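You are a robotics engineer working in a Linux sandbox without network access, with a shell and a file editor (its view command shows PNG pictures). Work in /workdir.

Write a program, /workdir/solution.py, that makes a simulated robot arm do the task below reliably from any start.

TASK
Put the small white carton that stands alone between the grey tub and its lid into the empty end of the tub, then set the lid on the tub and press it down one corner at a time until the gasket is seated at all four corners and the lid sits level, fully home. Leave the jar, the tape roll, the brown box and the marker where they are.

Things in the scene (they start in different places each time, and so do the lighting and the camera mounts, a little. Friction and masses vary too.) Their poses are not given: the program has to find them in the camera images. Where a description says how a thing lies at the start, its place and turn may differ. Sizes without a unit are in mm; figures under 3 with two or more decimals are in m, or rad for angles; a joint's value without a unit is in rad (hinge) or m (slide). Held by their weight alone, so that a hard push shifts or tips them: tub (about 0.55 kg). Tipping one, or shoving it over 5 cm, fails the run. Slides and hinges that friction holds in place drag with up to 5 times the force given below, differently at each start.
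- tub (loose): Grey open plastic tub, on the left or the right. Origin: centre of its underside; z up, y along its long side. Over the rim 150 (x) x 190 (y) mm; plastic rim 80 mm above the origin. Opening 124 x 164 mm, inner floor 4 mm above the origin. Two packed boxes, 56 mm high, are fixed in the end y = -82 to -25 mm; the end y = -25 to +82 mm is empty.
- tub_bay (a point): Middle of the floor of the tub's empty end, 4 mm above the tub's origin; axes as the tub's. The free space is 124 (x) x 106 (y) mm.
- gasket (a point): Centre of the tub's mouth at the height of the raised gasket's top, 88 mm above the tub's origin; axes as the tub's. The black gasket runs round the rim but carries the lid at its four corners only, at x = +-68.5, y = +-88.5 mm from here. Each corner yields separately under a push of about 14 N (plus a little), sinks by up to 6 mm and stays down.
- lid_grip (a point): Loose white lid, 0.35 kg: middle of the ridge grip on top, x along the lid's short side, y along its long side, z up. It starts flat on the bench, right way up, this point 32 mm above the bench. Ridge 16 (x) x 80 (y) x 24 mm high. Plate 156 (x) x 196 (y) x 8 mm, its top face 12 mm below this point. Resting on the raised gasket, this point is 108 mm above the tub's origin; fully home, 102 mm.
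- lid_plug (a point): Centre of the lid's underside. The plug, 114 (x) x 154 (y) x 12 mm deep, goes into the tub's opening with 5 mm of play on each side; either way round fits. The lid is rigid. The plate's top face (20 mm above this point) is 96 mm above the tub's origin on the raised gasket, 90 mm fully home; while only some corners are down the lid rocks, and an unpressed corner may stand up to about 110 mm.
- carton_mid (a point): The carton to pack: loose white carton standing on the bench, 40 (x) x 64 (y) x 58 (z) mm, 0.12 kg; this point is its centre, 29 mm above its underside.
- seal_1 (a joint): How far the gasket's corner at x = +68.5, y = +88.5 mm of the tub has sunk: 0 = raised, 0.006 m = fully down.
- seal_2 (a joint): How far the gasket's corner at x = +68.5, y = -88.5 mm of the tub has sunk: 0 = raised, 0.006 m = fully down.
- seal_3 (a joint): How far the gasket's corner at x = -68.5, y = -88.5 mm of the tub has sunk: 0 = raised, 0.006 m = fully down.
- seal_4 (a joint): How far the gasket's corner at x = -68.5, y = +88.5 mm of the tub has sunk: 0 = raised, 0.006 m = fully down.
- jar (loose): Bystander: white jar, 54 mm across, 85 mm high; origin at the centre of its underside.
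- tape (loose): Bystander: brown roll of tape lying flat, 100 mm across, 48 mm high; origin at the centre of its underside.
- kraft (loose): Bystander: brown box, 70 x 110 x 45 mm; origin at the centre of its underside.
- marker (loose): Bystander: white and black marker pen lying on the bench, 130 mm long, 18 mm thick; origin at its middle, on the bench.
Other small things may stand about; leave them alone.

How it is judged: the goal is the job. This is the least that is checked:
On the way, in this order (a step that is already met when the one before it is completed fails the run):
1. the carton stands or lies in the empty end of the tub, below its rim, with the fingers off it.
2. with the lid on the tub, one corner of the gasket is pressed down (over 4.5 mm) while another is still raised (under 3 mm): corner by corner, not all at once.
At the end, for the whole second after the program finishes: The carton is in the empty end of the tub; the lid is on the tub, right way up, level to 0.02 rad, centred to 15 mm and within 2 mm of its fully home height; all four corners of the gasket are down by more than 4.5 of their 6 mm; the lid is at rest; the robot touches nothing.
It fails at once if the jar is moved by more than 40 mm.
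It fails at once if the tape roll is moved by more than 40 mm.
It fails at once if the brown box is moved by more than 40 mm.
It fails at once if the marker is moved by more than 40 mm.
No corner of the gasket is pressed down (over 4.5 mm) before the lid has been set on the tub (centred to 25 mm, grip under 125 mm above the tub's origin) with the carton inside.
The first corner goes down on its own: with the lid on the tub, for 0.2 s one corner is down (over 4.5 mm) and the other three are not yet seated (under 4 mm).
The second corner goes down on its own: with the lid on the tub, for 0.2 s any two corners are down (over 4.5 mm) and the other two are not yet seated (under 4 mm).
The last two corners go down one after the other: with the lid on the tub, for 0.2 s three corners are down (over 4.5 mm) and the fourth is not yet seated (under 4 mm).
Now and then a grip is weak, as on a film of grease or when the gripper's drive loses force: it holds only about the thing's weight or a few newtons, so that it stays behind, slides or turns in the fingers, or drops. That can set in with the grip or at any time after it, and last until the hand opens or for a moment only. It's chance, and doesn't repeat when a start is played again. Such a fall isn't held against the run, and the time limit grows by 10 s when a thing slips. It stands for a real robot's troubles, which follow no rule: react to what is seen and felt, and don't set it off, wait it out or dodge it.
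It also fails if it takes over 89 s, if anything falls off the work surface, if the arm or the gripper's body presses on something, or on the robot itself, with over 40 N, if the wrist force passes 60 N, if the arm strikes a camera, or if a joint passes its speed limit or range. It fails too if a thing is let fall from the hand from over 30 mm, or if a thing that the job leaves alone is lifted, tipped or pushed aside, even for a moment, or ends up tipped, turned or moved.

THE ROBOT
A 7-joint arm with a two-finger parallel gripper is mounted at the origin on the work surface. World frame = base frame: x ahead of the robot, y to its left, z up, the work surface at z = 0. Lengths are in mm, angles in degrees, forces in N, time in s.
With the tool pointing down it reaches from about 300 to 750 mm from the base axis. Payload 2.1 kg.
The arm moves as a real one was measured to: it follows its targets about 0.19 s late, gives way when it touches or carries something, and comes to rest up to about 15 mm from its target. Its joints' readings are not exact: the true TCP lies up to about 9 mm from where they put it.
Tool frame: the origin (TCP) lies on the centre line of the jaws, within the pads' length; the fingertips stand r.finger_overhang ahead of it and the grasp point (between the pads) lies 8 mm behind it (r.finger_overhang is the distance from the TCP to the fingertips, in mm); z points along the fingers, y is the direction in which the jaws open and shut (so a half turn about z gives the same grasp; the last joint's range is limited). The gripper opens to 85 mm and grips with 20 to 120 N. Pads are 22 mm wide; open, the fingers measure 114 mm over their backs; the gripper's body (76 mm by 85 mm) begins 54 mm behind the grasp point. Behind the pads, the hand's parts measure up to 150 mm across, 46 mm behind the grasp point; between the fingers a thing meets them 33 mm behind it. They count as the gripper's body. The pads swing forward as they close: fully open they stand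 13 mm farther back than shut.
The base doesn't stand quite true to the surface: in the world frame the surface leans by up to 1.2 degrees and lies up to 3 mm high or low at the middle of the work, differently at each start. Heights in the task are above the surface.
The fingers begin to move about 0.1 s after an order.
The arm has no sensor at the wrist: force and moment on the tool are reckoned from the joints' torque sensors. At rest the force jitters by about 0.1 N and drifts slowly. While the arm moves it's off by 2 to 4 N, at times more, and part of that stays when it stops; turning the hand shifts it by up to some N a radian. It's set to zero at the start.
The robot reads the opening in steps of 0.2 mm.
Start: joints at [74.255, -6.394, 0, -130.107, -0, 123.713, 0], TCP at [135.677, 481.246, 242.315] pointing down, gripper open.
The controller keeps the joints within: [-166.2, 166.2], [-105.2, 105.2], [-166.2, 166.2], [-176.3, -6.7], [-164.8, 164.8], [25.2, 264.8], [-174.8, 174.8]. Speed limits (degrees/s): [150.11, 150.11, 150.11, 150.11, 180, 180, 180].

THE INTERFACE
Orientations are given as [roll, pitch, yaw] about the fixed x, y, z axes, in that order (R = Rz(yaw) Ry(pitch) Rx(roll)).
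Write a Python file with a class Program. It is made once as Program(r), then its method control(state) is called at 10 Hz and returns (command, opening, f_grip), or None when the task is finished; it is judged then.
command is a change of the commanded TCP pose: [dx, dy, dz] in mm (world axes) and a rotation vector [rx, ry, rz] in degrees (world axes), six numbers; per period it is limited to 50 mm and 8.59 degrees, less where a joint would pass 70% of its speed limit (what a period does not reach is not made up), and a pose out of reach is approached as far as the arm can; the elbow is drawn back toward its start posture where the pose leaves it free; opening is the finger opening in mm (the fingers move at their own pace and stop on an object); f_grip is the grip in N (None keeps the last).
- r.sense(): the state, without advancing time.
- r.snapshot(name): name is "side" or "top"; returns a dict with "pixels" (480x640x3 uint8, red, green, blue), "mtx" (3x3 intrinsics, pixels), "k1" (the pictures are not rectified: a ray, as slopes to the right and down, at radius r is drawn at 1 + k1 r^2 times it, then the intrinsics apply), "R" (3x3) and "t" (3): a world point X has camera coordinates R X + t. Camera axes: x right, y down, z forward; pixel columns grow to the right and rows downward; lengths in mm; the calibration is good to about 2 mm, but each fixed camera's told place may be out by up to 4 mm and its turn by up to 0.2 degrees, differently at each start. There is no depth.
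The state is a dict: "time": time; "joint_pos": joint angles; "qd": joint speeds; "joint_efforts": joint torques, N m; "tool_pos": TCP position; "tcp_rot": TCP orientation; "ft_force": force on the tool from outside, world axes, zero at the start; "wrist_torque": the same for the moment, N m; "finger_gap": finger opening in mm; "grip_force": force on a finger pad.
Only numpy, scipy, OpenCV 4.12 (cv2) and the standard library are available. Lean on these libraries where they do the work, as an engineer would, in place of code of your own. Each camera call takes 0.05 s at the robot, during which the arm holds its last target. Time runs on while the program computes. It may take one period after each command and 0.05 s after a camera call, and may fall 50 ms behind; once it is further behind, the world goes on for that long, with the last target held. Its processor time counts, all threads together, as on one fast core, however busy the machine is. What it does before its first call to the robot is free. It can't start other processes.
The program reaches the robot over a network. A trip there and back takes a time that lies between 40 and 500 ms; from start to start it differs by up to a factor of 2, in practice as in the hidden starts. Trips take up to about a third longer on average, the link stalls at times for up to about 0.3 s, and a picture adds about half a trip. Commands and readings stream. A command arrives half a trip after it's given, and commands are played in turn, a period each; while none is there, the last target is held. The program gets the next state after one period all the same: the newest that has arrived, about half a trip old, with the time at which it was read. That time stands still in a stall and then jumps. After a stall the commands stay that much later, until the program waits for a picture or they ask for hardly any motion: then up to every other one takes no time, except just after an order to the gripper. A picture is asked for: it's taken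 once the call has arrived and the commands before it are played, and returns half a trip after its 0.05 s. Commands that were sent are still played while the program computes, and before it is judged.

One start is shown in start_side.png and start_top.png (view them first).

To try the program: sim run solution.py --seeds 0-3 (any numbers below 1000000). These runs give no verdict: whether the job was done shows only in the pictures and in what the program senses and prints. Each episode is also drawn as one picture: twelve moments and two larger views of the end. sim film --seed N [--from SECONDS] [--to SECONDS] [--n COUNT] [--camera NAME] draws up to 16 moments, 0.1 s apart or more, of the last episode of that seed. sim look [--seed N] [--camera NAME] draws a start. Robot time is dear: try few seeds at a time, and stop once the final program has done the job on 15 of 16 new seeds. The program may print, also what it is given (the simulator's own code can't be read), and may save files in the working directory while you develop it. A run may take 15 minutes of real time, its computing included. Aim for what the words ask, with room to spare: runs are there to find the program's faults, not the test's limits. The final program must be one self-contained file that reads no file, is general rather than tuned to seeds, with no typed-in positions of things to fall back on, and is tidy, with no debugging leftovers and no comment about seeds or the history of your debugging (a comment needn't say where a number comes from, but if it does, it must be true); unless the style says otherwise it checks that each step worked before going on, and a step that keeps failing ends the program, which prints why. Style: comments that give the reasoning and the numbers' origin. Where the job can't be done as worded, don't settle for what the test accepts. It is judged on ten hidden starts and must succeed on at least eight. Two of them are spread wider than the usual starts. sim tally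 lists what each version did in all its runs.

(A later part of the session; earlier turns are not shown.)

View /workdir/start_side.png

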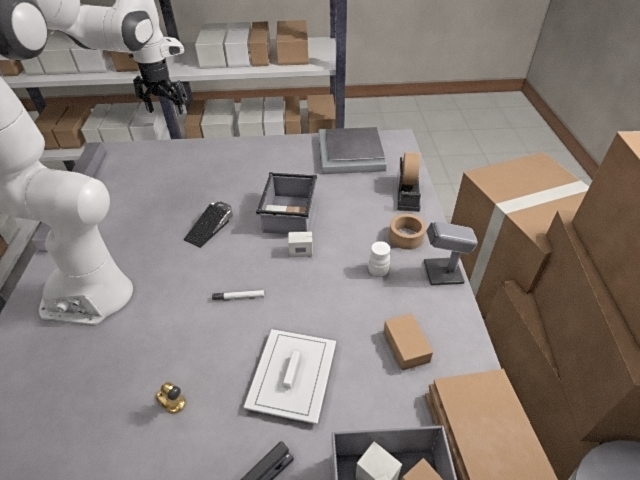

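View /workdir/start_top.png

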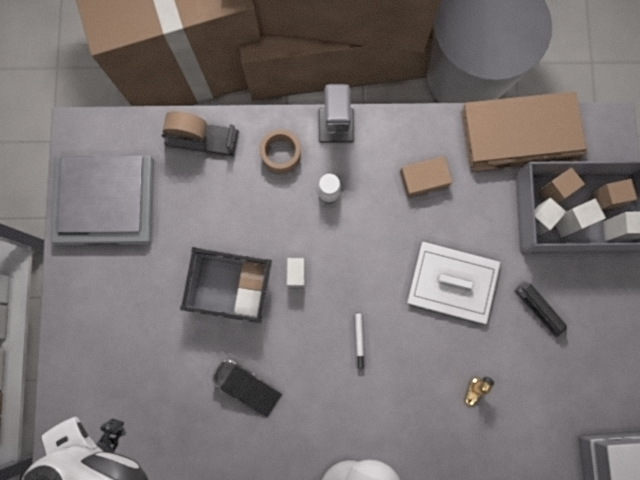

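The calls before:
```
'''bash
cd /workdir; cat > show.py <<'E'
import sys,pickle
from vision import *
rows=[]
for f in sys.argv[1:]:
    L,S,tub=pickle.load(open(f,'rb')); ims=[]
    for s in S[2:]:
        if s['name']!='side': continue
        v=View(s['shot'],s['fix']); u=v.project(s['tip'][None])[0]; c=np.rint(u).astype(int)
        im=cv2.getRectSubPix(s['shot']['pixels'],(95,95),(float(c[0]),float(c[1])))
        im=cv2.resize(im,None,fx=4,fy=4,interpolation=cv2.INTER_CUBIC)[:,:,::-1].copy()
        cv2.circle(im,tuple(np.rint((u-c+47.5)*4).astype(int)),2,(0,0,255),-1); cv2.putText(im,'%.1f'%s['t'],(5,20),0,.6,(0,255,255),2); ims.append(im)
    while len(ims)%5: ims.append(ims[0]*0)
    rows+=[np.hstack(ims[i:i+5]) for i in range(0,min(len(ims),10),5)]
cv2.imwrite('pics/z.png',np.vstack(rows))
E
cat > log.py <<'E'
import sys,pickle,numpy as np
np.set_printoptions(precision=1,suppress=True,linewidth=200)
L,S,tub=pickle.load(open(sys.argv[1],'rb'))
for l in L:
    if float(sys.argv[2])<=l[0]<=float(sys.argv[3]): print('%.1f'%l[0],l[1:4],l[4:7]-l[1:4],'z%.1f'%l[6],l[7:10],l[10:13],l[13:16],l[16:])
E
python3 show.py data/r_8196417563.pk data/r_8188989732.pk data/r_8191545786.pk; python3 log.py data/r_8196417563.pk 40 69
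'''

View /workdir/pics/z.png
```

```text
40.0 [484.  301.  110.5] [-5.  -3.1 12.9] z123.4 [0.9 3.4 9.3] [ 0.4 -0.6  0.2] [ 0.3  1.  -3.9] [14.3 80.1]
40.1 [484. 301. 108.] [-4.8 -3.  13.7] z121.7 [2.2 4.1 9.3] [ 0.3 -0.4  0.2] [-0.6  0.6 -4. ] [14.3 80.1]
40.2 [484.  301.  105.5] [-4.2 -2.6 14.1] z119.6 [3.2 4.8 9.3] [ 0.2 -0.3  0.2] [-0.4 -0.1 -3.5] [14.3 80.1]
40.3 [484. 301. 103.] [-3.3 -2.  14.1] z117.1 [4.  5.3 9.3] [ 0.1 -0.1  0.2] [-0.3  0.4 -3.7] [14.3 80.1]
40.4 [484.  301.  100.5] [-2.5 -1.5 14.1] z114.6 [4.7 5.7 9.3] [ 0.1 -0.   0.2] [-0.5  1.  -2.7] [14.3 80.1]
40.5 [484. 301.  98.] [-1.7 -1.  14. ] z112.0 [5.1 5.9 9.3] [-0.   0.1  0.2] [-1.   0.7 -2. ] [14.3 79.6]
40.6 [484.  301.   95.5] [-1.4 -0.7 15.4] z110.9 [5.4 6.1 9.3] [-0.   0.1  0.2] [-2.4  0.3  1.6] [14.3 79.7]
40.7 [484. 301.  93.] [-1.3 -0.7 17.9] z110.9 [5.8 6.3 9.3] [-0.   0.2  0.2] [-3.   0.3  2.1] [14.3 79.7]
40.8 [484.  301.  110.8] [-1.2 -0.6  0. ] z110.8 [5.8 6.3 9.3] [-0.1  0.2  0.2] [-2.9  0.4  2.6] [14.3 79.8]
40.9 [484.  301.  110.8] [-0.8 -0.4 -0.1] z110.7 [5.8 6.3 9.3] [-0.1  0.3  0.2] [-4.2 -0.1  5. ] [14.3 80.1]
41.0 [484.  301.  110.8] [-0.6 -0.3 -0.1] z110.7 [5.8 6.3 9.3] [-0.1  0.3  0.2] [-4.1 -0.2  5.7] [14.3 80.2]
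41.1 [484.  301.  110.8] [0.1 0.1 0.3] z111.1 [5.8 6.3 9.3] [-0.2  0.4  0.2] [-1.3  0.7  0.4] [26.3  0. ]
41.2 [484.  301.  110.8] [2.6 1.6 2.7] z113.5 [5.8 6.3 9.3] [-0.3  0.7  0.2] [ 0.2  0.4 -0.5] [41.2  0. ]
41.3 [484.  301.  116.3] [ 4.5  2.7 -1.1] z115.2 [5.8 6.3 9.3] [-0.5  0.9  0.2] [ 0.  -0.3 -0.2] [44.9  0. ]
41.4 [484.  301.  128.4] [  5.1   3.  -12.7] z115.8 [5.8 6.3 9.3] [-0.5  0.9  0.2] [-0.   0.5 -0.6] [44.9  0. ]
41.5 [484.  301.  140.5] [  5.1   3.1 -24.8] z115.8 [5.8 6.3 9.3] [-0.5  0.9  0.2] [-0.3  0.5 -0.8] [44.9  0. ]
41.6 [484.  301.  146.1] [  5.6   3.4 -29.7] z116.3 [5.8 6.3 9.3] [-0.5  1.   0.2] [-0.4  0.4 -1.3] [44.9  0. ]
41.7 [484.  301.  146.1] [  7.8   4.7 -26.6] z119.5 [5.8 6.3 9.3] [-0.7  1.3  0.2] [-0.8  0.4 -1.6] [44.9  0. ]
41.8 [484.  301.  146.1] [  9.8   5.8 -19. ] z127.1 [5.8 6.3 9.3] [-0.8  1.5  0.2] [-0.5  0.6 -1. ] [44.9  0. ]
41.9 [484.  301.  146.1] [11.   6.4 -9.4] z136.7 [5.8 6.3 9.3] [-0.9  1.7  0.2] [ 0.3  0.1 -1.1] [44.9  0. ]
42.0 [490.9 305.9 144.7] [4.7 1.8 1.1] z145.7 [5.8 6.3 9.3] [-1.   1.9  0.2] [-0.1  0.9 -1.3] [44.9  0. ]
42.3 [507.2 317.5 141.4] [-12.3 -10.1   9.7] z151.1 [5.8 6.3 9.3] [-1.   1.9  0.2] [ 0.  -0.2 -1.1] [44.9  0. ]
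42.4 [526.7 331.4 137.4] [-31.9 -24.   13.6] z151.0 [5.8 6.3 9.3] [-1.   1.9  0.2] [ 0.  -0.2 -1.1] [44.9  0. ]
42.5 [543.1 343.1 134.1] [-47.8 -35.3  17.2] z151.3 [5.8 6.3 9.3] [-1.   1.9  0.2] [-1.  -0.6 -0.7] [31.7  0. ]
42.6 [549.9 347.9 132.7] [-50.1 -36.6  20. ] z152.7 [5.8 6.3 9.3] [-1.1  2.1  0.2] [-1.3 -0.2 -1.1] [16.8  0. ]
42.7 [549.9 347.9 132.7] [-40.  -29.   21.1] z153.8 [5.8 6.3 9.3] [-1.3  2.2  0.1] [-1.4  0.   0.4] [2.9 0. ]
42.8 [549.9 347.9 132.7] [-23.9 -17.1  19.9] z152.6 [5.8 6.3 9.3] [-1.4  2.3 -0. ] [-0.2 -0.2  2. ] [0. 0.]
42.9 [549.9 347.9 132.7] [-9.6 -6.8 15.7] z148.4 [5.8 6.3 9.3] [-1.5  2.2 -0.1] [-1.1  0.3  0.5] [0. 0.]
43.0 [549.9 347.9 132.7] [-0.2 -0.2  9.8] z142.5 [5.8 6.3 9.3] [-1.5  2.  -0.2] [-0.2  0.4  0.5] [0. 0.]
43.1 [549.9 347.9 132.7] [4.2 2.7 5.1] z137.8 [4.7 5.6 8.7] [-1.4  1.8 -0.2] [0.3 0.3 0.2] [0. 0.]
43.2 [549.9 347.9 132.7] [5.7 3.8 3.5] z136.2 [3.3 4.6 8.3] [-1.4  1.8 -0.2] [-0.4  0.8  0.1] [0. 0.]
43.3 [549.9 347.9 132.7] [6.2 4.1 4.3] z137.0 [1.8 3.6 7.7] [-1.4  1.7 -0.2] [-0.5  1.  -0.1] [0. 0.]
43.4 [549.9 347.9 132.7] [6.1 4.2 5.1] z137.8 [0.3 2.6 7.1] [-1.3  1.7 -0.2] [-1.   0.8 -0.3] [0. 0.]
43.5 [549.9 347.9 132.7] [5.2 3.7 5.2] z137.9 [-1.   1.6  6.4] [-1.2  1.4 -0.2] [-0.9  0.8 -0.3] [0. 0.]
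43.6 [549.9 347.9 132.7] [3.8 3.  4.7] z137.4 [-1.9  0.9  5.8] [-1.   1.2 -0.2] [-0.6  0.6  0.5] [0. 0.]
43.7 [549.9 347.9 132.7] [2.5 2.3 4.2] z136.9 [-2.6  0.3  5.3] [-0.8  0.9 -0.2] [-1.3  1.5  0.5] [0. 0.]
43.8 [549.9 347.9 132.7] [0.9 1.5 3.6] z136.3 [-2.8 -0.1  4.9] [-0.6  0.6 -0.1] [-0.2  0.6 -0.3] [0. 0.]
43.9 [549.9 347.9 129.7] [0.4 1.2 6.4] z136.1 [-2.9 -0.4  4.9] [-0.5  0.5 -0.1] [ 0.2  0.6 -0.4] [0. 0.]
44.0 [549.9 347.9 126.7] [-1.5 -0.   8.6] z135.3 [-2.5 -0.4  4.9] [-0.2  0.1 -0. ] [ 0.4 -0.7  0. ] [0. 0.]
44.1 [549.9 347.9 123.7] [-2.1 -0.5 11.4] z135.1 [-2.  -0.3  4.9] [-0.1  0.  -0. ] [ 0.4 -0.  -0.7] [0. 0.]
44.2 [549.9 347.9 120.7] [-2.5 -0.8 14.2] z134.9 [-1.4 -0.1  4.9] [-0.1 -0.1  0. ] [ 0.1 -0.1 -0.4] [0. 0.]
44.3 [549.9 347.9 117.7] [-2.9 -1.2 16.9] z134.6 [-0.7  0.3  4.9] [-0.  -0.2  0. ] [-0.6  0.3 -0.6] [0. 0.]
44.4 [549.9 347.9 114.7] [-3.1 -1.6 18.7] z133.4 [0.1 0.6 4.9] [ 0.1 -0.3  0.1] [-0.2  0.5 -0.4] [0. 0.]
44.5 [549.9 347.9 111.7] [-3.7 -2.1 19.2] z130.9 [1.  1.2 4.9] [ 0.2 -0.4  0.1] [-0.   1.1  0.4] [0. 0.]
44.6 [549.9 347.9 108.7] [-4.4 -2.7 19.1] z127.8 [2.1 1.8 4.9] [ 0.3 -0.7  0.1] [-0.6  0.   0.7] [0. 0.]
44.7 [549.9 347.9 105.7] [-4.8 -3.1 19.2] z124.9 [3.4 2.6 4.9] [ 0.4 -0.9  0.1] [-1.   0.4 -0.3] [0. 0.]
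44.8 [549.9 347.9 102.7] [-5.  -3.3 19. ] z121.7 [4.6 3.4 4.9] [ 0.6 -1.1  0.1] [-0.3  0.4 -0. ] [0. 0.]
44.9 [549.9 347.9  99.7] [-5.1 -3.4 19.2] z118.9 [5.9 4.3 4.9] [ 0.7 -1.2  0.1] [ 0.4  0.2 -0.4] [0. 0.]
45.0 [549.9 347.9  96.7] [-5.  -3.3 19.6] z116.3 [7.1 5.1 4.9] [ 0.8 -1.4  0.1] [-0.1 -0.2 -0.2] [0. 0.]
45.1 [549.9 347.9  93.7] [-4.4 -2.9 20. ] z113.7 [8.2 5.8 4.9] [ 0.8 -1.4  0.1] [-0.4 -0.5 -0.1] [0. 0.]
45.2 [549.9 347.9  90.7] [-3.3 -2.1 20.2] z110.9 [9.1 6.4 4.9] [ 0.7 -1.3  0.1] [-0.7 -0.5 -0.2] [0. 0.]
45.3 [549.9 347.9  87.7] [-2.1 -1.2 20.2] z107.9 [9.6 6.7 4.9] [ 0.6 -1.1  0.1] [-1.1  0.7 -0.2] [0. 0.]
45.4 [549.9 347.9  84.7] [-1.2 -0.7 21.6] z106.3 [9.9 6.8 4.9] [ 0.5 -0.9  0.1] [-2.7 -2.   3.6] [-0.   1.2]
45.5 [549.9 347.9  83.2] [-0.7 -0.5 23.1] z106.3 [9.9 6.8 4.9] [ 0.5 -0.9  0.1] [-3.8 -2.6  5.8] [-0.  3.]
45.6 [549.9 347.9  81.7] [-0.1 -0.2 24.5] z106.2 [9.9 6.8 4.9] [ 0.4 -0.8  0.1] [-4.4 -2.6  6.2] [-0.   3.2]
45.7 [549.9 347.9  80.2] [ 1.1  0.3 26. ] z106.2 [9.9 6.8 4.9] [ 0.3 -0.5  0.1] [-4.4 -2.2  8.2] [-0.   3.8]
45.8 [549.9 347.9  78.7] [ 2.6  1.1 27.4] z106.1 [9.9 6.8 4.9] [ 0.1 -0.2  0.2] [-4.6 -2.1  9.7] [-0.   4.7]
45.9 [549.9 347.9  77.2] [ 3.6  1.6 28.9] z106.1 [9.9 6.8 4.9] [-0.  -0.   0.2] [-4.3 -1.9  9.8] [-0.   5.1]
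46.0 [549.9 347.9  75.7] [ 4.   1.9 30.4] z106.1 [9.9 6.8 4.9] [-0.1  0.   0.2] [-4.7 -2.3 10.5] [-0.   5.5]
46.1 [549.9 347.9  74.2] [ 4.2  2.  31.8] z106.0 [9.9 6.8 4.9] [-0.1  0.1  0.2] [-5.  -2.6 11.7] [-0.   5.8]
46.2 [549.9 347.9  72.7] [ 4.4  2.1 33.3] z106.0 [9.9 6.8 4.9] [-0.1  0.1  0.2] [-5.3 -2.9 12.4] [-0.   6.2]
46.3 [549.9 347.9  71.2] [ 4.6  2.2 34.8] z106.0 [9.9 6.8 4.9] [-0.1  0.1  0.2] [-5.4 -2.9 13.1] [-0.   6.6]
46.4 [549.9 347.9  69.7] [ 4.8  2.3 36.3] z106.0 [9.9 6.8 4.9] [-0.2  0.2  0.2] [-6.  -3.2 13.6] [-0.  7.]
46.5 [549.9 347.9  68.2] [ 5.   2.4 37.7] z105.9 [9.9 6.8 4.9] [-0.2  0.2  0.2] [-6.  -3.5 14.4] [-0.   7.4]
46.6 [549.9 347.9  66.7] [ 5.1  2.5 39.2] z105.9 [9.9 6.8 4.9] [-0.2  0.2  0.2] [-5.8 -3.6 15.4] [-0.   7.8]
46.7 [549.9 347.9  65.2] [ 5.3  2.6 40.7] z105.9 [9.9 6.8 4.9] [-0.2  0.3  0.2] [-6.  -3.9 16. ] [-0.   8.2]
46.8 [549.9 347.9  63.7] [ 5.5  2.6 42.1] z105.8 [9.9 6.8 4.9] [-0.2  0.3  0.2] [-5.8 -3.8 17.1] [-0.   8.6]
46.9 [549.9 347.9  62.2] [ 5.6  2.7 43.6] z105.8 [9.9 6.8 4.9] [-0.3  0.4  0.2] [-6.  -3.9 17.9] [-0.  9.]
47.0 [549.9 347.9  60.7] [ 5.8  2.8 45.1] z105.8 [9.9 6.8 4.9] [-0.3  0.4  0.2] [-6.1 -3.7 18.4] [-0.   9.4]
47.1 [549.9 347.9  59.2] [ 5.9  2.9 46.4] z105.6 [9.9 6.8 4.9] [-0.3  0.4  0.2] [-6.2 -3.4 19.2] [-0.   9.6]
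47.2 [549.9 347.9  57.7] [ 5.9  2.9 47.4] z105.1 [9.9 6.8 4.9] [-0.3  0.4  0.2] [-6.5 -3.4 19.7] [-0.   9.8]
47.3 [549.9 347.9  56.2] [ 6.   2.9 48.3] z104.5 [9.9 6.8 4.9] [-0.3  0.5  0.2] [-6.8 -3.6 21.1] [-0.  10.1]
47.4 [549.9 347.9  54.7] [ 6.1  3.  49.2] z103.9 [9.9 6.8 4.9] [-0.3  0.5  0.2] [-6.5 -3.7 21.1] [-0.  10.2]
47.5 [549.9 347.9  53.2] [ 6.1  3.  49.9] z103.1 [9.9 6.8 4.9] [-0.3  0.5  0.2] [-6.4 -4.1 21. ] [-0.  10.4]
47.6 [549.9 347.9  51.7] [ 6.2  3.1 50.7] z102.4 [9.9 6.8 4.9] [-0.4  0.5  0.2] [-6.3 -4.3 21.6] [-0.  10.5]
47.7 [549.9 347.9  50.2] [ 6.3  3.2 51.3] z101.5 [9.9 6.8 4.9] [-0.4  0.5  0.2] [-7.5 -4.7 25.2] [-0.  12.4]
47.8 [549.9 347.9  48.7] [ 6.3  3.2 52.8] z101.5 [9.9 6.8 4.9] [-0.4  0.5  0.2] [-8.  -5.1 24.6] [-0.  11.9]
47.9 [549.9 347.9  47.2] [ 6.3  3.1 54.3] z101.5 [9.9 6.8 4.9] [-0.4  0.5  0.2] [-7.8 -5.  24.8] [-0. 12.]
48.0 [549.9 347.9  45.7] [ 6.3  3.1 55.7] z101.4 [9.9 6.8 4.9] [-0.4  0.5  0.2] [-7.8 -5.1 25.6] [-0.  12.3]
48.1 [549.9 347.9  44.2] [ 6.3  3.1 57.2] z101.4 [9.9 6.8 4.9] [-0.4  0.5  0.2] [-8.3 -5.4 26.4] [-0.  12.8]
48.2 [549.9 347.9  42.7] [ 6.3  3.1 58.7] z101.4 [9.9 6.8 4.9] [-0.4  0.5  0.2] [-8.5 -5.5 27.4] [-0.  13.2]
48.3 [549.9 347.9  41.2] [ 6.3  3.1 60.1] z101.3 [9.9 6.8 4.9] [-0.4  0.5  0.2] [-8.8 -5.7 28.3] [-0.  13.6]
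48.4 [549.9 347.9  39.7] [ 6.3  3.1 61.6] z101.3 [9.9 6.8 4.9] [-0.4  0.5  0.2] [-9.  -5.9 29.2] [-0.  14.1]
48.5 [549.9 347.9  38.2] [ 6.3  3.1 63.1] z101.3 [9.9 6.8 4.9] [-0.4  0.5  0.2] [-9.3 -6.2 30.1] [-0.  14.5]
48.6 [549.9 347.9  36.7] [ 6.3  3.1 64.5] z101.2 [9.9 6.8 4.9] [-0.4  0.5  0.2] [-9.5 -6.2 30.9] [-0.  14.9]
48.7 [549.9 347.9  35.2] [ 6.3  3.1 66. ] z101.2 [9.9 6.8 4.9] [-0.4  0.5  0.2] [-9.7 -6.2 31.9] [-0.  15.4]
48.8 [549.9 347.9  33.7] [ 6.3  3.1 67.5] z101.2 [9.9 6.8 4.9] [-0.4  0.6  0.2] [-9.9 -6.4 32.9] [-0.  15.8]
48.9 [549.9 347.9  32.2] [ 6.3  3.1 68.9] z101.1 [9.9 6.8 4.9] [-0.4  0.6  0.2] [-10.2  -6.5  33.7] [-0.  16.2]
49.0 [549.9 347.9  30.7] [ 7.2  3.6 70.4] z101.1 [9.9 6.8 4.9] [-0.5  0.7  0.2] [-8.9 -5.3 33.4] [-0. 16.]
49.1 [549.9 347.9  29.2] [ 8.3  4.  71.9] z101.1 [9.9 6.8 4.9] [-0.6  0.9  0.2] [-10.   -5.9  34.3] [-0.  16.5]
49.2 [549.9 347.9  27.7] [ 8.8  4.3 73.4] z101.1 [9.9 6.8 4.9] [-0.7  1.   0.2] [-9.7 -5.7 35.1] [-0.  16.8]
49.3 [549.9 347.9  26.2] [ 9.1  4.4 74.9] z101.1 [9.9 6.8 4.9] [-0.7  1.1  0.2] [-9.6 -6.  35.9] [-0.  17.2]
49.4 [549.9 347.9  24.7] [ 9.4  4.5 76.3] z101.0 [9.9 6.8 4.9] [-0.7  1.1  0.2] [-9.7 -6.2 36.3] [-0.  17.5]
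49.5 [549.9 347.9  23.2] [ 9.6  4.6 77.8] z101.0 [9.9 6.8 4.9] [-0.8  1.2  0.2] [-9.9 -6.2 36.8] [-0. 18.]
49.6 [549.9 347.9  21.7] [ 9.8  4.7 79.3] z101.0 [9.9 6.8 4.9] [-0.8  1.2  0.2] [-9.7 -6.7 37.2] [-0.  18.4]
49.7 [549.9 347.9  21.7] [10.1  4.8 79.2] z100.9 [9.9 6.8 4.9] [-0.8  1.3  0.2] [-9.9 -6.5 38.3] [-0.  18.7]
49.8 [549.9 347.9  21.7] [10.3  4.9 79.2] z100.9 [9.9 6.8 4.9] [-0.8  1.3  0.2] [-10.   -6.8  39.1] [-0.  19.1]
49.9 [549.9 347.9  21.7] [10.5  5.  79.2] z100.9 [9.9 6.8 4.9] [-0.9  1.4  0.2] [-9.9 -7.6 40.1] [-0.  19.5]
50.0 [549.9 347.9  21.7] [10.8  5.1 79.1] z100.8 [9.9 6.8 4.9] [-0.9  1.4  0.2] [-9.9 -7.2 40.8] [-0.  19.9]
50.1 [549.9 347.9  29.9] [11.   5.2 70.9] z100.9 [9.9 6.8 4.9] [-0.9  1.4  0.2] [-9.7 -7.3 40.7] [-0.  19.9]
50.5 [549.9 347.9  50.5] [11.1  5.3 50.4] z100.9 [9.9 6.8 4.9] [-0.9  1.5  0.3] [-9.7 -7.2 40.6] [-0.  19.9]
50.6 [549.9 347.9  77.2] [11.   5.3 23.7] z100.9 [9.9 6.8 4.9] [-0.9  1.5  0.3] [-9.7 -7.1 40.6] [-0.  19.9]
50.7 [549.9 347.9 103.9] [11.1  5.3 -2.9] z101.0 [9.9 6.8 4.9] [-0.9  1.5  0.3] [-9.1 -6.7 37.6] [-0.  18.4]
50.7 [549.9 347.9 124.5] [ 11.2   5.4 -23.2] z101.3 [9.9 6.8 4.9] [-0.9  1.5  0.2] [-8.  -6.3 30.5] [-0.  14.9]
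50.7 [549.9 347.9 132.7] [ 11.2   5.4 -31.4] z101.3 [9.9 6.8 4.9] [-0.9  1.5  0.2] [-8.  -6.3 30.5] [-0.  14.9]
51.0 [547.6 340.3 132.6] [ 13.8  13.2 -29.6] z103.0 [9.9 6.8 4.9] [-1.   1.5  0.2] [-0.7 -1.5  1.1] [0.  0.5]
51.1 [541.6 320.6 132.3] [ 20.1  33.7 -28.1] z104.3 [9.9 6.8 4.9] [-1.   1.5  0.2] [-0.9 -0.7 -0.9] [0.  0.1]
51.2 [533.4 293.7 132. ] [ 29.   61.9 -21.4] z110.6 [9.9 6.8 4.9] [-0.9  1.5  0.1] [-1.   0.4 -1.7] [0. 0.]
51.3 [524.5 264.4 131.6] [ 39.1  92.2 -10.7] z120.9 [9.9 6.8 4.9] [-1.   1.6  0.1] [-0.5  1.6 -0.3] [0. 0.]
51.4 [516.3 237.5 131.2] [ 48.  116.6  -2.1] z129.1 [9.9 6.8 4.9] [-1.   1.8  0.3] [ 0.4  1.6 -0.3] [0. 0.]
51.5 [510.3 217.8 131. ] [ 52.1 125.3   0.9] z131.9 [9.9 6.8 4.9] [-0.6  1.7  0.6] [0.4 3.6 1.2] [0. 0.]
51.6 [508.  210.2 130.8] [ 48.5 111.   -0.3] z130.5 [9.9 6.8 4.9] [0.1 1.1 0.8] [0.5 2.8 0. ] [0. 0.]
51.7 [508.  210.2 130.8] [42.7 81.9 -2. ] z128.8 [9.9 6.8 4.9] [0.7 0.7 0.9] [-0.   1.4 -1.6] [0. 0.]
51.8 [508.  210.2 130.8] [36.4 50.6 -2.8] z128.1 [9.9 6.8 4.9] [1.  0.5 1. ] [-0.   0.3  0.1] [0. 0.]
51.9 [508.  210.2 130.8] [29.2 23.9 -2.3] z128.6 [9.9 6.8 4.9] [1.1 0.4 1.1] [-0.6  0.2 -1.1] [0. 0.]
52.0 [508.  210.2 130.8] [22.2  7.7 -0.9] z130.0 [9.9 6.8 4.9] [1.  0.4 1.2] [-0.9 -0.7 -0.7] [0. 0.]
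52.1 [508.  210.2 130.8] [17.3  2.9  0.6] z131.4 [8.4 6.1 4.8] [1.  0.4 1.2] [-0.3 -0.6 -1.4] [0. 0.]
52.2 [508.  210.2 130.8] [14.2  2.7  1.5] z132.3 [6.9 5.5 4.6] [0.9 0.5 1.1] [-0.4 -0.2 -1.4] [0. 0.]
52.3 [508.  210.2 130.8] [13.3  3.2  1.3] z132.2 [5.4 4.7 4.4] [0.8 0.5 1. ] [ 0.4  0.  -2.1] [0. 0.]
52.4 [508.  210.2 130.8] [12.9  3.4  0.9] z131.7 [3.9 3.8 4.3] [0.8 0.5 1. ] [ 0.1 -0.2 -2. ] [0. 0.]
52.5 [508.  210.2 130.8] [12.3  3.5  0.3] z131.1 [2.4 2.9 4.3] [0.8 0.4 0.8] [ 0.3 -0.5 -1.1] [0. 0.]
52.6 [508.  210.2 130.8] [11.2  3.6 -0.6] z130.2 [0.9 2.  4.4] [0.7 0.3 0.6] [ 0.7 -0.  -0.4] [0. 0.]
52.7 [508.  210.2 130.8] [ 9.8  3.6 -1.3] z129.6 [-0.6  1.1  4.5] [0.5 0.2 0.4] [ 1.3 -0.2 -1.5] [0. 0.]
52.8 [508.  210.2 130.8] [ 8.1  3.5 -1.6] z129.2 [-2.1  0.3  4.7] [0.4 0.1 0.2] [ 0.8  0.4 -0.8] [0. 0.]
52.9 [508.  210.2 130.8] [ 6.5  3.1 -1.7] z129.2 [-3.6 -0.5  4.9] [0.2 0.  0. ] [ 0.7  0.4 -0.2] [0. 0.]
53.0 [508.  210.2 130.8] [ 5.   2.1 -1.5] z129.3 [-4.9 -1.   5.1] [ 0.1 -0.1 -0.1] [ 0.6  0.9 -0.2] [0. 0.]
53.1 [508.  210.2 130.8] [ 3.8  1.  -1.3] z129.6 [-5.8 -1.3  5.3] [-0.  -0.1 -0.2] [0.  0.9 0.1] [0. 0.]
53.2 [508.  210.2 130.8] [ 2.3 -0.2 -1. ] z129.9 [-6.4 -1.3  5.4] [-0.1 -0.2 -0.3] [0.2 1.3 0.5] [0. 0.]
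53.3 [508.  210.2 127.8] [ 0.8 -1.1  2.3] z130.1 [-6.6 -1.   5.4] [-0.2 -0.2 -0.3] [1.3 1.  0.2] [0. 0.]
53.4 [508.  210.2 124.8] [-0.6 -1.7  5.5] z130.4 [-6.5 -0.5  5.4] [-0.2 -0.2 -0.3] [ 0.1  1.2 -0.3] [0. 0.]
53.5 [508.  210.2 121.8] [-1.9 -2.1  8.8] z130.6 [-6.  -0.   5.4] [-0.2 -0.2 -0.3] [-0.3  1.3  0.4] [0. 0.]
53.6 [508.  210.2 118.8] [-2.8 -2.1 11.9] z130.8 [-5.3  0.5  5.4] [-0.3 -0.1 -0.3] [0.3 0.7 0.2] [0. 0.]
53.7 [508.  210.2 115.8] [-3.4 -1.9 14.1] z130.0 [-4.4  1.   5.4] [-0.3 -0.  -0.4] [ 0.1  0.4 -0.6] [0. 0.]
53.8 [508.  210.2 112.8] [-4.4 -1.8 15.5] z128.3 [-3.3  1.4  5.4] [-0.3  0.  -0.4] [-1.2 -0.3  0.1] [0. 0.]
53.9 [508.  210.2 109.8] [-5.3 -1.7 16.9] z126.7 [-2.   1.9  5.4] [-0.3  0.1 -0.5] [-0.6 -0.2  0.4] [0. 0.]
54.0 [508.  210.2 106.8] [-6.  -1.6 18.5] z125.4 [-0.5  2.3  5.4] [-0.4  0.2 -0.5] [ 0.  -0.4  0.3] [0. 0.]
54.1 [508.  210.2 103.8] [-6.2 -1.5 19.9] z123.8 [1.  2.6 5.4] [-0.4  0.2 -0.5] [-0.3  0.2  1.3] [0. 0.]
54.2 [508.  210.2 100.8] [-5.9 -1.2 20.7] z121.5 [2.5 2.9 5.4] [-0.4  0.3 -0.5] [ 0.1 -0.   1.8] [0. 0.]
54.3 [508.  210.2  97.8] [-5.5 -1.1 20.5] z118.4 [3.8 3.2 5.4] [-0.4  0.2 -0.5] [-0.9  0.3  2. ] [0. 0.]
54.4 [508.  210.2  94.8] [-5.3 -1.2 19.9] z114.8 [5.1 3.5 5.4] [-0.3  0.2 -0.5] [-1.  1.  1.] [0. 0.]
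< truncated lines 141-143 >
... 5.4] [-0.2  0.  -0.4] [-5.  -1.7 13.7] [-0.  8.]
54.8 [508.  210.2  85.8] [-2.3 -1.  19. ] z104.8 [7.6 4.2 5.4] [-0.2  0.1 -0.3] [-4.3 -0.9  8.2] [-0.   4.6]
54.9 [508.  210.2  84.3] [-1.2 -0.7 20.5] z104.8 [7.6 4.2 5.4] [-0.3  0.2 -0.2] [-3.5 -0.2  6.7] [-0.   3.2]
55.0 [508.  210.2  82.8] [-0.3 -0.5 21.9] z104.8 [7.6 4.2 5.4] [-0.3  0.2 -0.1] [-4.4 -0.2  7.1] [-0.   3.6]
55.1 [508.  210.2  81.3] [ 0.2 -0.3 23.4] z104.8 [7.6 4.2 5.4] [-0.3  0.2 -0.1] [-4.4 -0.4  7.7] [-0.   4.2]
55.2 [508.  210.2  79.8] [ 0.4 -0.3 24.9] z104.7 [7.6 4.2 5.4] [-0.3  0.2 -0.1] [-4.5 -0.9  8.5] [-0.   4.6]
55.3 [508.  210.2  78.3] [ 0.4 -0.3 26.4] z104.7 [7.6 4.2 5.4] [-0.3  0.2 -0.1] [-4.8 -0.9  9.3] [-0.   4.9]
55.4 [508.  210.2  76.8] [ 0.4 -0.3 27.8] z104.7 [7.6 4.2 5.4] [-0.3  0.2 -0.1] [-4.8 -0.8 10.2] [-0.   5.4]
55.5 [508.  210.2  75.3] [ 0.4 -0.3 29.3] z104.6 [7.6 4.2 5.4] [-0.3  0.2 -0.1] [-5.  -0.9 11. ] [-0.   5.8]
55.6 [508.  210.2  73.8] [ 0.4 -0.3 30.8] z104.6 [7.6 4.2 5.4] [-0.3  0.2 -0.1] [-5.4 -1.1 12. ] [-0.   6.3]
55.7 [508.  210.2  72.3] [ 0.4 -0.3 32.2] z104.6 [7.6 4.2 5.4] [-0.3  0.2 -0.1] [-5.7 -1.4 13. ] [-0.   6.8]
55.8 [508.  210.2  70.8] [ 0.4 -0.3 33.7] z104.6 [7.6 4.2 5.4] [-0.3  0.2 -0.1] [-6.2 -1.7 13.9] [-0.   7.2]
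55.9 [508.  210.2  69.3] [ 0.7 -0.2 35.2] z104.5 [7.6 4.2 5.4] [-0.4  0.3 -0.1] [-5.8 -1.2 14.8] [-0.   7.6]
56.0 [508.  210.2  67.8] [ 1.3 -0.  36.5] z104.4 [7.6 4.2 5.4] [-0.4  0.4 -0.1] [-6.  -2.  14.7] [-0.   7.7]
56.1 [508.  210.2  66.3] [ 1.6  0.1 37.5] z103.9 [7.6 4.2 5.4] [-0.4  0.4 -0. ] [-5.9 -2.  15.5] [-0.   7.9]
56.2 [508.  210.2  64.8] [ 1.8  0.1 38.2] z103.0 [7.6 4.2 5.4] [-0.4  0.4 -0. ] [-6.  -2.7 15.5] [-0.   8.1]
56.3 [508.  210.2  63.3] [ 1.9  0.1 38.7] z102.1 [7.6 4.2 5.4] [-0.4  0.4 -0. ] [-5.5 -2.4 15.5] [0.  8.3]
56.4 [508.  210.2  61.8] [ 2.   0.1 39.3] z101.2 [7.6 4.2 5.4] [-0.4  0.4 -0. ] [-5.6 -2.7 16.5] [0.  8.4]
56.5 [508.  210.2  60.3] [ 2.2  0.1 39.7] z100.1 [7.6 4.2 5.4] [-0.4  0.4 -0. ] [-5.9 -3.  18.8] [0.  9.5]
56.6 [508.  210.2  58.8] [ 2.5  0.2 41.1] z100.0 [7.6 4.2 5.4] [-0.5  0.5 -0. ] [-5.3 -2.8 19.2] [0.  9.2]
56.7 [508.  210.2  57.3] [ 2.7  0.3 42.6] z100.0 [7.6 4.2 5.4] [-0.5  0.5 -0. ] [-6.  -2.6 20.2] [0.  9.7]
56.8 [508.  210.2  55.8] [ 2.9  0.3 44.1] z99.9 [7.6 4.2 5.4] [-0.5  0.6 -0. ] [-6.3 -2.7 21.1] [ 0.  10.2]
56.9 [508.  210.2  54.3] [ 3.2  0.4 45.6] z99.9 [7.6 4.2 5.4] [-0.5  0.6 -0. ] [-7.  -3.2 22.1] [ 0.  10.6]
57.0 [508.  210.2  52.8] [ 3.4  0.5 47. ] z99.9 [7.6 4.2 5.4] [-0.5  0.7 -0. ] [-7.2 -3.1 23. ] [ 0. 11.]
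57.1 [508.  210.2  51.3] [ 3.6  0.6 48.5] z99.9 [7.6 4.2 5.4] [-0.6  0.7  0. ] [-7.6 -3.  24.1] [ 0.  11.5]
57.2 [508.  210.2  49.8] [ 3.9  0.6 50. ] z99.8 [7.6 4.2 5.4] [-0.6  0.8  0. ] [-7.4 -3.4 24.9] [ 0.  11.9]
57.3 [508.  210.2  48.3] [ 4.1  0.7 51.5] z99.8 [7.6 4.2 5.4] [-0.6  0.8  0. ] [-8.  -3.4 25.8] [ 0.  12.3]
57.4 [508.  210.2  46.8] [ 4.4  0.8 52.9] z99.8 [7.6 4.2 5.4] [-0.6  0.9  0. ] [-8.1 -3.4 26.5] [ 0.  12.8]
57.5 [508.  210.2  45.3] [ 4.6  0.9 54.4] z99.7 [7.6 4.2 5.4] [-0.7  0.9  0. ] [-7.8 -3.4 27.4] [ 0.  13.2]
57.6 [508.  210.2  43.8] [ 4.9  1.  55.9] z99.7 [7.6 4.2 5.4] [-0.7  0.9  0. ] [-8.1 -3.7 28.3] [ 0.  13.7]
57.7 [508.  210.2  42.3] [ 5.1  1.  57.3] z99.7 [7.6 4.2 5.4] [-0.7  1.   0. ] [-9.  -4.1 29.1] [ 0.  14.1]
57.8 [508.  210.2  40.8] [ 5.6  1.2 58.8] z99.6 [7.6 4.2 5.4] [-0.7  1.1  0. ] [-8.1 -3.9 30. ] [ 0.  14.5]
57.9 [508.  210.2  39.3] [ 6.   1.3 60.3] z99.6 [7.6 4.2 5.4] [-0.8  1.2  0. ] [-8.5 -3.9 30.4] [ 0.  14.9]
58.0 [508.  210.2  37.8] [ 6.3  1.4 61.8] z99.6 [7.6 4.2 5.4] [-0.8  1.2  0. ] [-8.7 -3.8 30.9] [ 0.  15.3]
58.1 [508.  210.2  36.3] [ 6.6  1.5 63.2] z99.6 [7.6 4.2 5.4] [-0.8  1.3  0. ] [-9.2 -3.5 32. ] [ 0.  15.8]
58.2 [508.  210.2  34.8] [ 6.9  1.6 64.7] z99.5 [7.6 4.2 5.4] [-0.8  1.3  0. ] [-9.9 -4.  32.9] [ 0.  16.2]
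58.3 [508.  210.2  33.3] [ 7.1  1.7 66.2] z99.5 [7.6 4.2 5.4] [-0.9  1.4  0. ] [-10.1  -4.2  34.1] [ 0.  16.7]
58.4 [508.  210.2  31.8] [ 7.4  1.8 67.6] z99.5 [7.6 4.2 5.4] [-0.9  1.4  0.1] [-10.3  -4.3  35. ] [ 0.  17.1]
58.5 [508.  210.2  30.3] [ 7.7  1.9 69.1] z99.5 [7.6 4.2 5.4] [-0.9  1.5  0.1] [-10.   -4.4  35.7] [ 0.  17.5]
58.6 [508.  210.2  28.8] [ 7.9  2.  70.6] z99.4 [7.6 4.2 5.4] [-0.9  1.5  0.1] [-10.   -4.2  36.6] [ 0.  17.9]
58.7 [508.  210.2  27.3] [ 8.2  2.1 72.1] z99.4 [7.6 4.2 5.4] [-1.   1.6  0.1] [-8.4 -3.4 34.3] [ 0. 17.]
58.8 [508.  210.2  25.8] [ 9.   2.3 73.5] z99.4 [7.6 4.2 5.4] [-1.   1.7  0.1] [-10.1  -4.   37.5] [ 0.  18.8]
58.9 [508.  210.2  24.3] [ 9.4  2.5 75. ] z99.3 [7.6 4.2 5.4] [-1.   1.8  0.1] [-10.5  -3.5  38.1] [ 0.  19.2]
59.0 [508.  210.2  24.3] [ 9.6  2.6 75. ] z99.3 [7.6 4.2 5.4] [-1.1  1.9  0.1] [-11.1  -3.9  39.1] [ 0.  19.6]
59.1 [508.  210.2  24.3] [ 9.9  2.6 75. ] z99.3 [7.6 4.2 5.4] [-1.1  1.9  0.1] [-11.   -4.2  40.1] [ 0. 20.]
59.2 [508.  210.2  24.3] [10.2  2.7 74.9] z99.3 [7.6 4.2 5.4] [-1.1  2.   0.1] [-11.4  -4.5  40.9] [ 0.  20.5]
59.3 [508.  210.2  24.3] [10.5  2.8 74.9] z99.3 [7.6 4.2 5.4] [-1.1  2.   0.1] [-11.4  -4.6  41.4] [ 0.  20.6]
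59.4 [508.  210.2  32.2] [10.6  2.9 67. ] z99.3 [7.6 4.2 5.4] [-1.1  2.   0.1] [-11.3  -4.4  41. ] [ 0.  20.6]
59.7 [508.  210.2  52. ] [10.6  2.9 47.3] z99.3 [7.6 4.2 5.4] [-1.2  2.   0.1] [-11.2  -4.5  40.9] [ 0.  20.6]
59.8 [508.  210.2  77.6] [10.6  2.9 21.7] z99.3 [7.6 4.2 5.4] [-1.2  2.   0.1] [-11.1  -4.5  41. ] [ 0.  20.6]
59.9 [508.  210.2 103.2] [10.7  2.9 -3.8] z99.4 [7.6 4.2 5.4] [-1.2  2.1  0.1] [-11.   -4.6  38.3] [ 0.  19.3]
60.0 [508.  210.2 123. ] [ 11.    3.  -23.2] z99.8 [7.6 4.2 5.4] [-1.2  2.1  0.1] [-7.6 -3.6 26.4] [-0.  13.6]
60.1 [508.  210.2 130.8] [ 11.1   3.  -30.5] z100.4 [7.6 4.2 5.4] [-1.2  2.1  0.1] [-2.4 -1.5 10.6] [-0.   5.9]
60.2 [500.3 212.5 130.9] [ 18.6   0.6 -29.5] z101.4 [7.6 4.2 5.4] [-1.1  1.8  0.1] [-1.   0.6 -0.7] [-0.  0.]
60.3 [481.2 218.3 131. ] [ 36.9  -4.4 -25.9] z105.1 [7.6 4.2 5.4] [-0.9  1.2  0.1] [-0.2  0.9 -1.8] [0. 0.]
60.4 [456.3 225.9 131.1] [ 62.7 -10.5 -16.6] z114.5 [7.6 4.2 5.4] [-0.9  1.   0.1] [ 0.3  0.2 -1.2] [0. 0.]
60.5 [431.4 233.5 131.3] [ 87.3 -16.5  -6.9] z124.3 [7.6 4.2 5.4] [-1.   1.1  0.1] [ 1.1 -1.2 -0.1] [0. 0.]
60.6 [412.3 239.3 131.4] [101.3 -19.   -1.3] z130.1 [7.6 4.2 5.4] [-1.1  1.1  0.2] [ 1.7 -0.4  0.8] [0. 0.]
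60.7 [404.7 241.6 131.4] [ 93.9 -15.7  -0.8] z130.6 [7.6 4.2 5.4] [-1.1  0.6  0.3] [ 2.2 -0.5 -0.1] [0. 0.]
60.8 [404.7 241.6 131.4] [70.2 -7.6 -2.3] z129.1 [7.6 4.2 5.4] [-0.8 -0.3  0.3] [ 1.5 -0.  -0.2] [0. 0.]
60.9 [404.7 241.6 131.4] [44.3  1.3 -2.7] z128.7 [7.6 4.2 5.4] [-0.5 -0.9  0.1] [0.9 1.  0.2] [0. 0.]
61.0 [404.7 241.6 131.4] [23.4  7.8 -1.4] z130.0 [7.6 4.2 5.4] [-0.3 -1.  -0.1] [-1.2  2.1 -0.9] [0. 0.]
61.1 [404.7 241.6 131.4] [11.6  9.5  0.6] z132.0 [7.6 4.2 5.4] [-0.3 -0.9 -0.1] [-0.3  0.5  0. ] [0. 0.]
61.2 [404.7 241.6 131.4] [7.8 7.9 2.2] z133.6 [6.1 2.7 5.1] [-0.3 -0.7 -0.1] [ 0.8  0.2 -0.5] [0. 0.]
61.3 [404.7 241.6 131.4] [7.  6.9 2.8] z134.2 [4.6 1.2 4.8] [-0.3 -0.6 -0. ] [0.6 1.  0.3] [0. 0.]
61.4 [404.7 241.6 131.4] [7.1 6.5 2.6] z134.0 [ 3.1 -0.3  4.5] [-0.3 -0.6  0. ] [0.1 1.1 0.1] [0. 0.]
61.5 [404.7 241.6 131.4] [7.1 6.  2.1] z133.5 [ 1.6 -1.8  4.2] [-0.3 -0.6  0.1] [-0.5  1.3 -0.2] [0. 0.]
61.6 [404.7 241.6 131.4] [6.6 5.2 1.1] z132.5 [ 0.1 -3.1  4.1] [-0.3 -0.6  0.1] [ 0.4  1.6 -0.6] [0. 0.]
61.7 [404.7 241.6 131.4] [5.9 4.3 0.2] z131.6 [-1.4 -4.1  4. ] [-0.3 -0.6  0.2] [-0.4  1.  -1.1] [0. 0.]
61.8 [404.7 241.6 131.4] [ 4.2  2.7 -0.9] z130.4 [-2.4 -4.8  4.2] [-0.3 -0.5  0.2] [ 0.2  1.5 -0.8] [0. 0.]
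61.9 [404.7 241.6 131.4] [ 2.8  1.3 -1.3] z130.1 [-3.1 -5.1  4.3] [-0.3 -0.5  0.3] [ 0.9  1.5 -0.2] [0. 0.]
62.0 [404.7 241.6 128.4] [ 1.3 -0.2  1.7] z130.1 [-3.5 -5.1  4.3] [-0.3 -0.4  0.3] [ 1.   1.7 -0. ] [0. 0.]
62.1 [404.7 241.6 125.4] [ 0.  -1.5  4.9] z130.3 [-3.5 -4.7  4.3] [-0.2 -0.3  0.3] [0.1 1.3 0.3] [0. 0.]
62.2 [404.7 241.6 122.4] [-1.1 -2.5  8.2] z130.6 [-3.2 -4.1  4.3] [-0.2 -0.1  0.2] [-0.8  0.8 -0.3] [0. 0.]
62.3 [404.7 241.6 119.4] [-1.7 -3.1 11.1] z130.5 [-2.8 -3.3  4.3] [-0.1  0.   0.2] [-1.   0.3  0.6] [0. 0.]
62.4 [404.7 241.6 116.4] [-2.5 -3.3 12.7] z129.1 [-2.2 -2.5  4.3] [-0.1  0.2  0.1] [-0.6  0.4  0.1] [0. 0.]
62.5 [404.7 241.6 113.4] [-3.4 -3.5 14.2] z127.5 [-1.3 -1.6  4.3] [-0.1  0.3  0.1] [-0.7  0.7  0.3] [0. 0.]
62.6 [404.7 241.6 110.4] [-4.3 -3.6 15.7] z126.1 [-0.2 -0.7  4.3] [-0.1  0.4  0.1] [-0.6  0.5  0.6] [0. 0.]
62.7 [404.7 241.6 107.4] [-4.7 -3.4 17.4] z124.8 [0.9 0.2 4.3] [-0.1  0.5  0. ] [-0.3 -0.3  0. ] [0. 0.]
62.8 [404.7 241.6 104.4] [-4.7 -2.8 18.2] z122.6 [2.1 0.9 4.3] [-0.1  0.6  0. ] [-0.1  0.6  0.1] [0. 0.]
62.9 [404.7 241.6 101.4] [-4.5 -2.4 18.6] z120.0 [3.2 1.5 4.3] [-0.1  0.5 -0. ] [-1.   0.8  0.6] [0. 0.]
63.0 [404.7 241.6  98.4] [-4.4 -2.1 17.8] z116.2 [4.3 2.  4.3] [-0.1  0.5 -0. ] [-1.1  0.6  1.2] [0. 0.]
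63.1 [404.7 241.6  95.4] [-4.3 -2.1 17.2] z112.6 [5.4 2.5 4.3] [-0.1  0.4 -0. ] [0.4 0.8 2.1] [0. 0.]
63.2 [404.7 241.6  92.4] [-4.2 -2.  16.7] z109.1 [6.4 3.  4.3] [-0.   0.3  0. ] [-0.6  0.7  0.4] [0. 0.]
63.3 [404.7 241.6  90.9] [-3.7 -1.8 15.1] z106.0 [6.4 3.  4.3] [0.  0.2 0. ] [-2.4 -1.5  7.9] [-0.   4.3]
63.4 [404.7 241.6  89.4] [-2.7 -1.5 16.6] z106.0 [6.4 3.  4.3] [-0.   0.2  0.1] [-3.1 -0.6  4.2] [-0.   1.7]
63.5 [404.7 241.6  87.9] [-2.5 -1.4 17.9] z105.8 [6.4 3.  4.3] [-0.   0.2  0.1] [-4.2 -1.9  7.3] [-0.   3.4]
63.6 [404.7 241.6  86.4] [-2.3 -1.4 19.4] z105.8 [6.4 3.  4.3] [-0.   0.2  0.1] [-4.5 -2.3  8.7] [-0.   4.1]
63.7 [404.7 241.6  84.9] [-2.1 -1.3 20.8] z105.7 [6.4 3.  4.3] [-0.   0.2  0.1] [-4.7 -2.4  9.7] [-0.   4.7]
63.8 [404.7 241.6  83.4] [-2.1 -1.3 22.3] z105.7 [6.4 3.  4.3] [-0.   0.2  0.1] [-4.8 -2.5 10.6] [-0.   5.1]
63.9 [404.7 241.6  81.9] [-2.  -1.3 23.8] z105.6 [6.4 3.  4.3] [-0.   0.2  0.1] [-5.  -2.6 11.4] [-0.   5.6]
64.0 [404.7 241.6  80.4] [-2.  -1.3 25.2] z105.6 [6.4 3.  4.3] [-0.   0.2  0.1] [-5.1 -2.8 12.2] [-0.  6.]
64.1 [404.7 241.6  78.9] [-1.8 -1.2 26.7] z105.6 [6.4 3.  4.3] [-0.   0.3  0.1] [-5.6 -3.  13.3] [-0.   6.4]
64.2 [404.7 241.6  77.4] [-1.5 -1.  27.9] z105.3 [6.4 3.  4.3] [-0.1  0.3  0.1] [-5.7 -3.1 13.6] [-0.   6.5]
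64.3 [404.7 241.6  75.9] [-1.2 -0.8 28.7] z104.6 [6.4 3.  4.3] [-0.1  0.4  0.1] [-6.1 -3.4 14.6] [-0.   6.6]
64.4 [404.7 241.6  74.4] [-1.  -0.7 29.2] z103.6 [6.4 3.  4.3] [-0.1  0.4  0.1] [-5.4 -3.5 15.5] [-0.   6.7]
64.5 [404.7 241.6  72.9] [-0.7 -0.5 29.4] z102.3 [6.4 3.  4.3] [-0.1  0.4  0.1] [-5.8 -2.9 15.2] [-0.   6.9]
64.6 [404.7 241.6  71.4] [-0.5 -0.4 29.7] z101.1 [6.4 3.  4.3] [-0.1  0.4  0.1] [-5.2 -2.8 14.8] [-0.  7.]
64.7 [404.7 241.6  69.9] [-0.3 -0.3 30. ] z99.9 [6.4 3.  4.3] [-0.2  0.4  0.1] [-5.  -2.2 14.4] [-0.   7.2]
64.8 [404.7 241.6  68.4] [ 0.  -0.1 30.8] z99.2 [6.4 3.  4.3] [-0.2  0.5  0.1] [-6.1 -2.6 17.1] [-0.   8.4]
64.9 [404.7 241.6  66.9] [ 0.5  0.2 32.3] z99.2 [6.4 3.  4.3] [-0.2  0.6  0.1] [-6.3 -2.5 16.9] [-0.   8.4]
65.0 [404.7 241.6  65.4] [ 0.9  0.4 33.8] z99.1 [6.4 3.  4.3] [-0.3  0.6  0.1] [-6.2 -3.4 17.5] [-0.   8.8]
65.1 [404.7 241.6  63.9] [ 1.3  0.6 35.2] z99.1 [6.4 3.  4.3] [-0.3  0.7  0.1] [-6.4 -3.3 18.4] [-0.   9.3]
65.2 [404.7 241.6  62.4] [ 1.7  0.8 36.7] z99.1 [6.4 3.  4.3] [-0.4  0.8  0.1] [-6.9 -3.4 19.1] [-0.   9.8]
65.3 [404.7 241.6  60.9] [ 2.1  1.  38.1] z99.0 [6.4 3.  4.3] [-0.4  0.9  0.1] [-6.5 -3.2 20.4] [-0.  10.2]
65.4 [404.7 241.6  59.4] [ 2.5  1.2 39.6] z99.0 [6.4 3.  4.3] [-0.4  1.   0.1] [-6.9 -3.4 21.3] [-0.  10.7]
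65.5 [404.7 241.6  57.9] [ 2.9  1.4 41. ] z98.9 [6.4 3.  4.3] [-0.5  1.   0.1] [-7.  -3.3 22.1] [-0.  11.2]
65.6 [404.7 241.6  56.4] [ 3.1  1.5 42.5] z98.9 [6.4 3.  4.3] [-0.5  1.1  0.1] [-7.3 -3.4 22.5] [-0.  11.4]
65.6 [404.7 241.6  54.9] [ 3.1  1.5 44. ] z98.9 [6.4 3.  4.3] [-0.5  1.1  0.1] [-7.3 -3.4 22.5] [-0.  11.4]
65.8 [404.7 241.6  53.4] [ 4.1  2.  45.5] z98.9 [6.4 3.  4.3] [-0.6  1.3  0.1] [-7.7 -4.5 24.4] [-0.  12.1]
65.9 [404.7 241.6  51.9] [ 4.2  2.1 46.9] z98.8 [6.4 3.  4.3] [-0.6  1.3  0.1] [-7.6 -4.7 24.6] [-0.  12.3]
66.0 [404.7 241.6  50.4] [ 4.4  2.2 48.4] z98.8 [6.4 3.  4.3] [-0.7  1.3  0.1] [-7.6 -4.5 25.3] [-0.  12.8]
66.1 [404.7 241.6  48.9] [ 4.8  2.4 49.9] z98.8 [6.4 3.  4.3] [-0.7  1.4  0.1] [-7.5 -4.9 26.2] [-0.  13.2]
66.2 [404.7 241.6  47.4] [ 5.2  2.6 51.3] z98.7 [6.4 3.  4.3] [-0.7  1.5  0.1] [-7.7 -5.1 27.5] [-0.  13.7]
66.3 [404.7 241.6  45.9] [ 5.6  2.9 52.7] z98.6 [6.4 3.  4.3] [-0.8  1.6  0.1] [-8.  -4.7 28.8] [-0.  14.2]
66.4 [404.7 241.6  44.4] [ 6.   3.1 54.1] z98.5 [6.4 3.  4.3] [-0.8  1.7  0.1] [-8.1 -4.9 29.5] [-0.  14.6]
66.5 [404.7 241.6  42.9] [ 6.5  3.4 55.5] z98.4 [6.4 3.  4.3] [-0.9  1.7  0.1] [-8.2 -5.  30. ] [-0.  15.1]
66.6 [404.7 241.6  41.4] [ 6.9  3.7 56.8] z98.2 [6.4 3.  4.3] [-0.9  1.8  0.1] [-8.5 -5.2 30.3] [-0.  15.6]
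66.7 [404.7 241.6  39.9] [ 7.3  3.9 58.2] z98.1 [6.4 3.  4.3] [-1.   1.9  0.1] [-8.4 -5.4 31.5] [-0. 16.]
66.8 [404.7 241.6  38.4] [ 7.7  4.2 59.6] z98.0 [6.4 3.  4.3] [-1.   2.   0.1] [-8.8 -5.4 32.1] [-0.  16.5]
66.9 [404.7 241.6  36.9] [ 8.2  4.5 61. ] z97.9 [6.4 3.  4.3] [-1.1  2.1  0.1] [-8.8 -5.2 32.9] [-0. 17.]
67.0 [404.7 241.6  35.4] [ 8.6  4.8 62.3] z97.7 [6.4 3.  4.3] [-1.1  2.2  0.1] [-9.  -5.4 33.9] [-0.  17.4]
67.1 [404.7 241.6  33.9] [ 9.   5.1 63.7] z97.6 [6.4 3.  4.3] [-1.2  2.3  0.1] [-9.1 -5.1 35. ] [-0.  17.9]
67.2 [404.7 241.6  32.4] [ 9.5  5.3 65.1] z97.5 [6.4 3.  4.3] [-1.2  2.3  0.1] [-8.8 -5.5 36.5] [-0.  18.3]
67.3 [404.7 241.6  30.9] [ 9.9  5.6 66.4] z97.3 [6.4 3.  4.3] [-1.3  2.4  0.1] [-10.   -5.6  37.4] [-0.  18.8]
67.4 [404.7 241.6  30.9] [10.3  5.9 66.2] z97.1 [6.4 3.  4.3] [-1.3  2.5  0.1] [-9.9 -5.6 38.2] [-0.  19.2]
67.5 [404.7 241.6  30.9] [10.7  6.2 66.1] z97.0 [6.4 3.  4.3] [-1.4  2.6  0.1] [-10.2  -5.6  38.6] [-0.  19.6]
67.6 [404.7 241.6  30.9] [11.2  6.5 65.8] z96.7 [6.4 3.  4.3] [-1.4  2.7  0.1] [-10.7  -5.7  39.3] [-0.  20.1]
67.7 [404.7 241.6  30.9] [11.6  6.9 65.6] z96.5 [6.4 3.  4.3] [-1.5  2.8  0.1] [-10.3  -6.1  40. ] [-0.  20.5]
67.8 [404.7 241.6  38.3] [12.   7.2 57.9] z96.2 [6.4 3.  4.3] [-1.5  2.9  0.1] [-10.   -5.7  40.9] [-0.  20.7]
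68.2 [404.7 241.6  56.9] [12.3  7.6 38.8] z95.8 [6.4 3.  4.3] [-1.6  2.9  0.1] [-10.7  -5.8  41. ] [-0.  20.6]
68.3 [404.7 241.6  81.1] [12.3  7.6 14.6] z95.8 [6.4 3.  4.3] [-1.6  2.9  0.1] [-10.7  -5.9  40.9] [-0.  20.6]
68.4 [404.7 241.6 105.3] [12.4  7.6 -9.4] z95.9 [6.4 3.  4.3] [-1.6  3.   0.1] [-10.9  -6.1  39. ] [-0.  19.8]
68.5 [404.7 241.6 123.9] [ 12.8   7.6 -27. ] z97.0 [6.4 3.  4.3] [-1.6  3.   0.1] [-7.8 -5.3 28.9] [-0.  14.9]
68.6 [404.7 241.6 131.4] [ 13.7   7.  -31.9] z99.5 [6.4 3.  4.3] [-1.6  3.   0.2] [0.6 1.1 4.5] [-0.   1.8]
68.7 [407.  249.3 131.5] [  9.4  -1.5 -31.5] z100.0 [6.4 3.  4.3] [-1.2  2.3  0.2] [-0.9  0.8 -0.7] [0. 0.]
68.8 [413.  268.9 131.8] [  0.8 -22.3 -27.9] z103.9 [6.4 3.  4.3] [-0.6  1.3  0.1] [-0.8  1.5 -1.8] [0. 0.]
68.9 [421.2 295.8 132.1] [ -7.  -48.7 -18.1] z114.1 [6.4 3.  4.3] [-0.4  1.   0.1] [-0.5 -0.  -0.7] [0. 0.]
69.0 [430.1 325.2 132.5] [-14.5 -76.2  -8.5] z124.0 [6.4 3.  4.3] [-0.5  1.1  0. ] [-0.6  0.2  0.1] [0. 0.]
```

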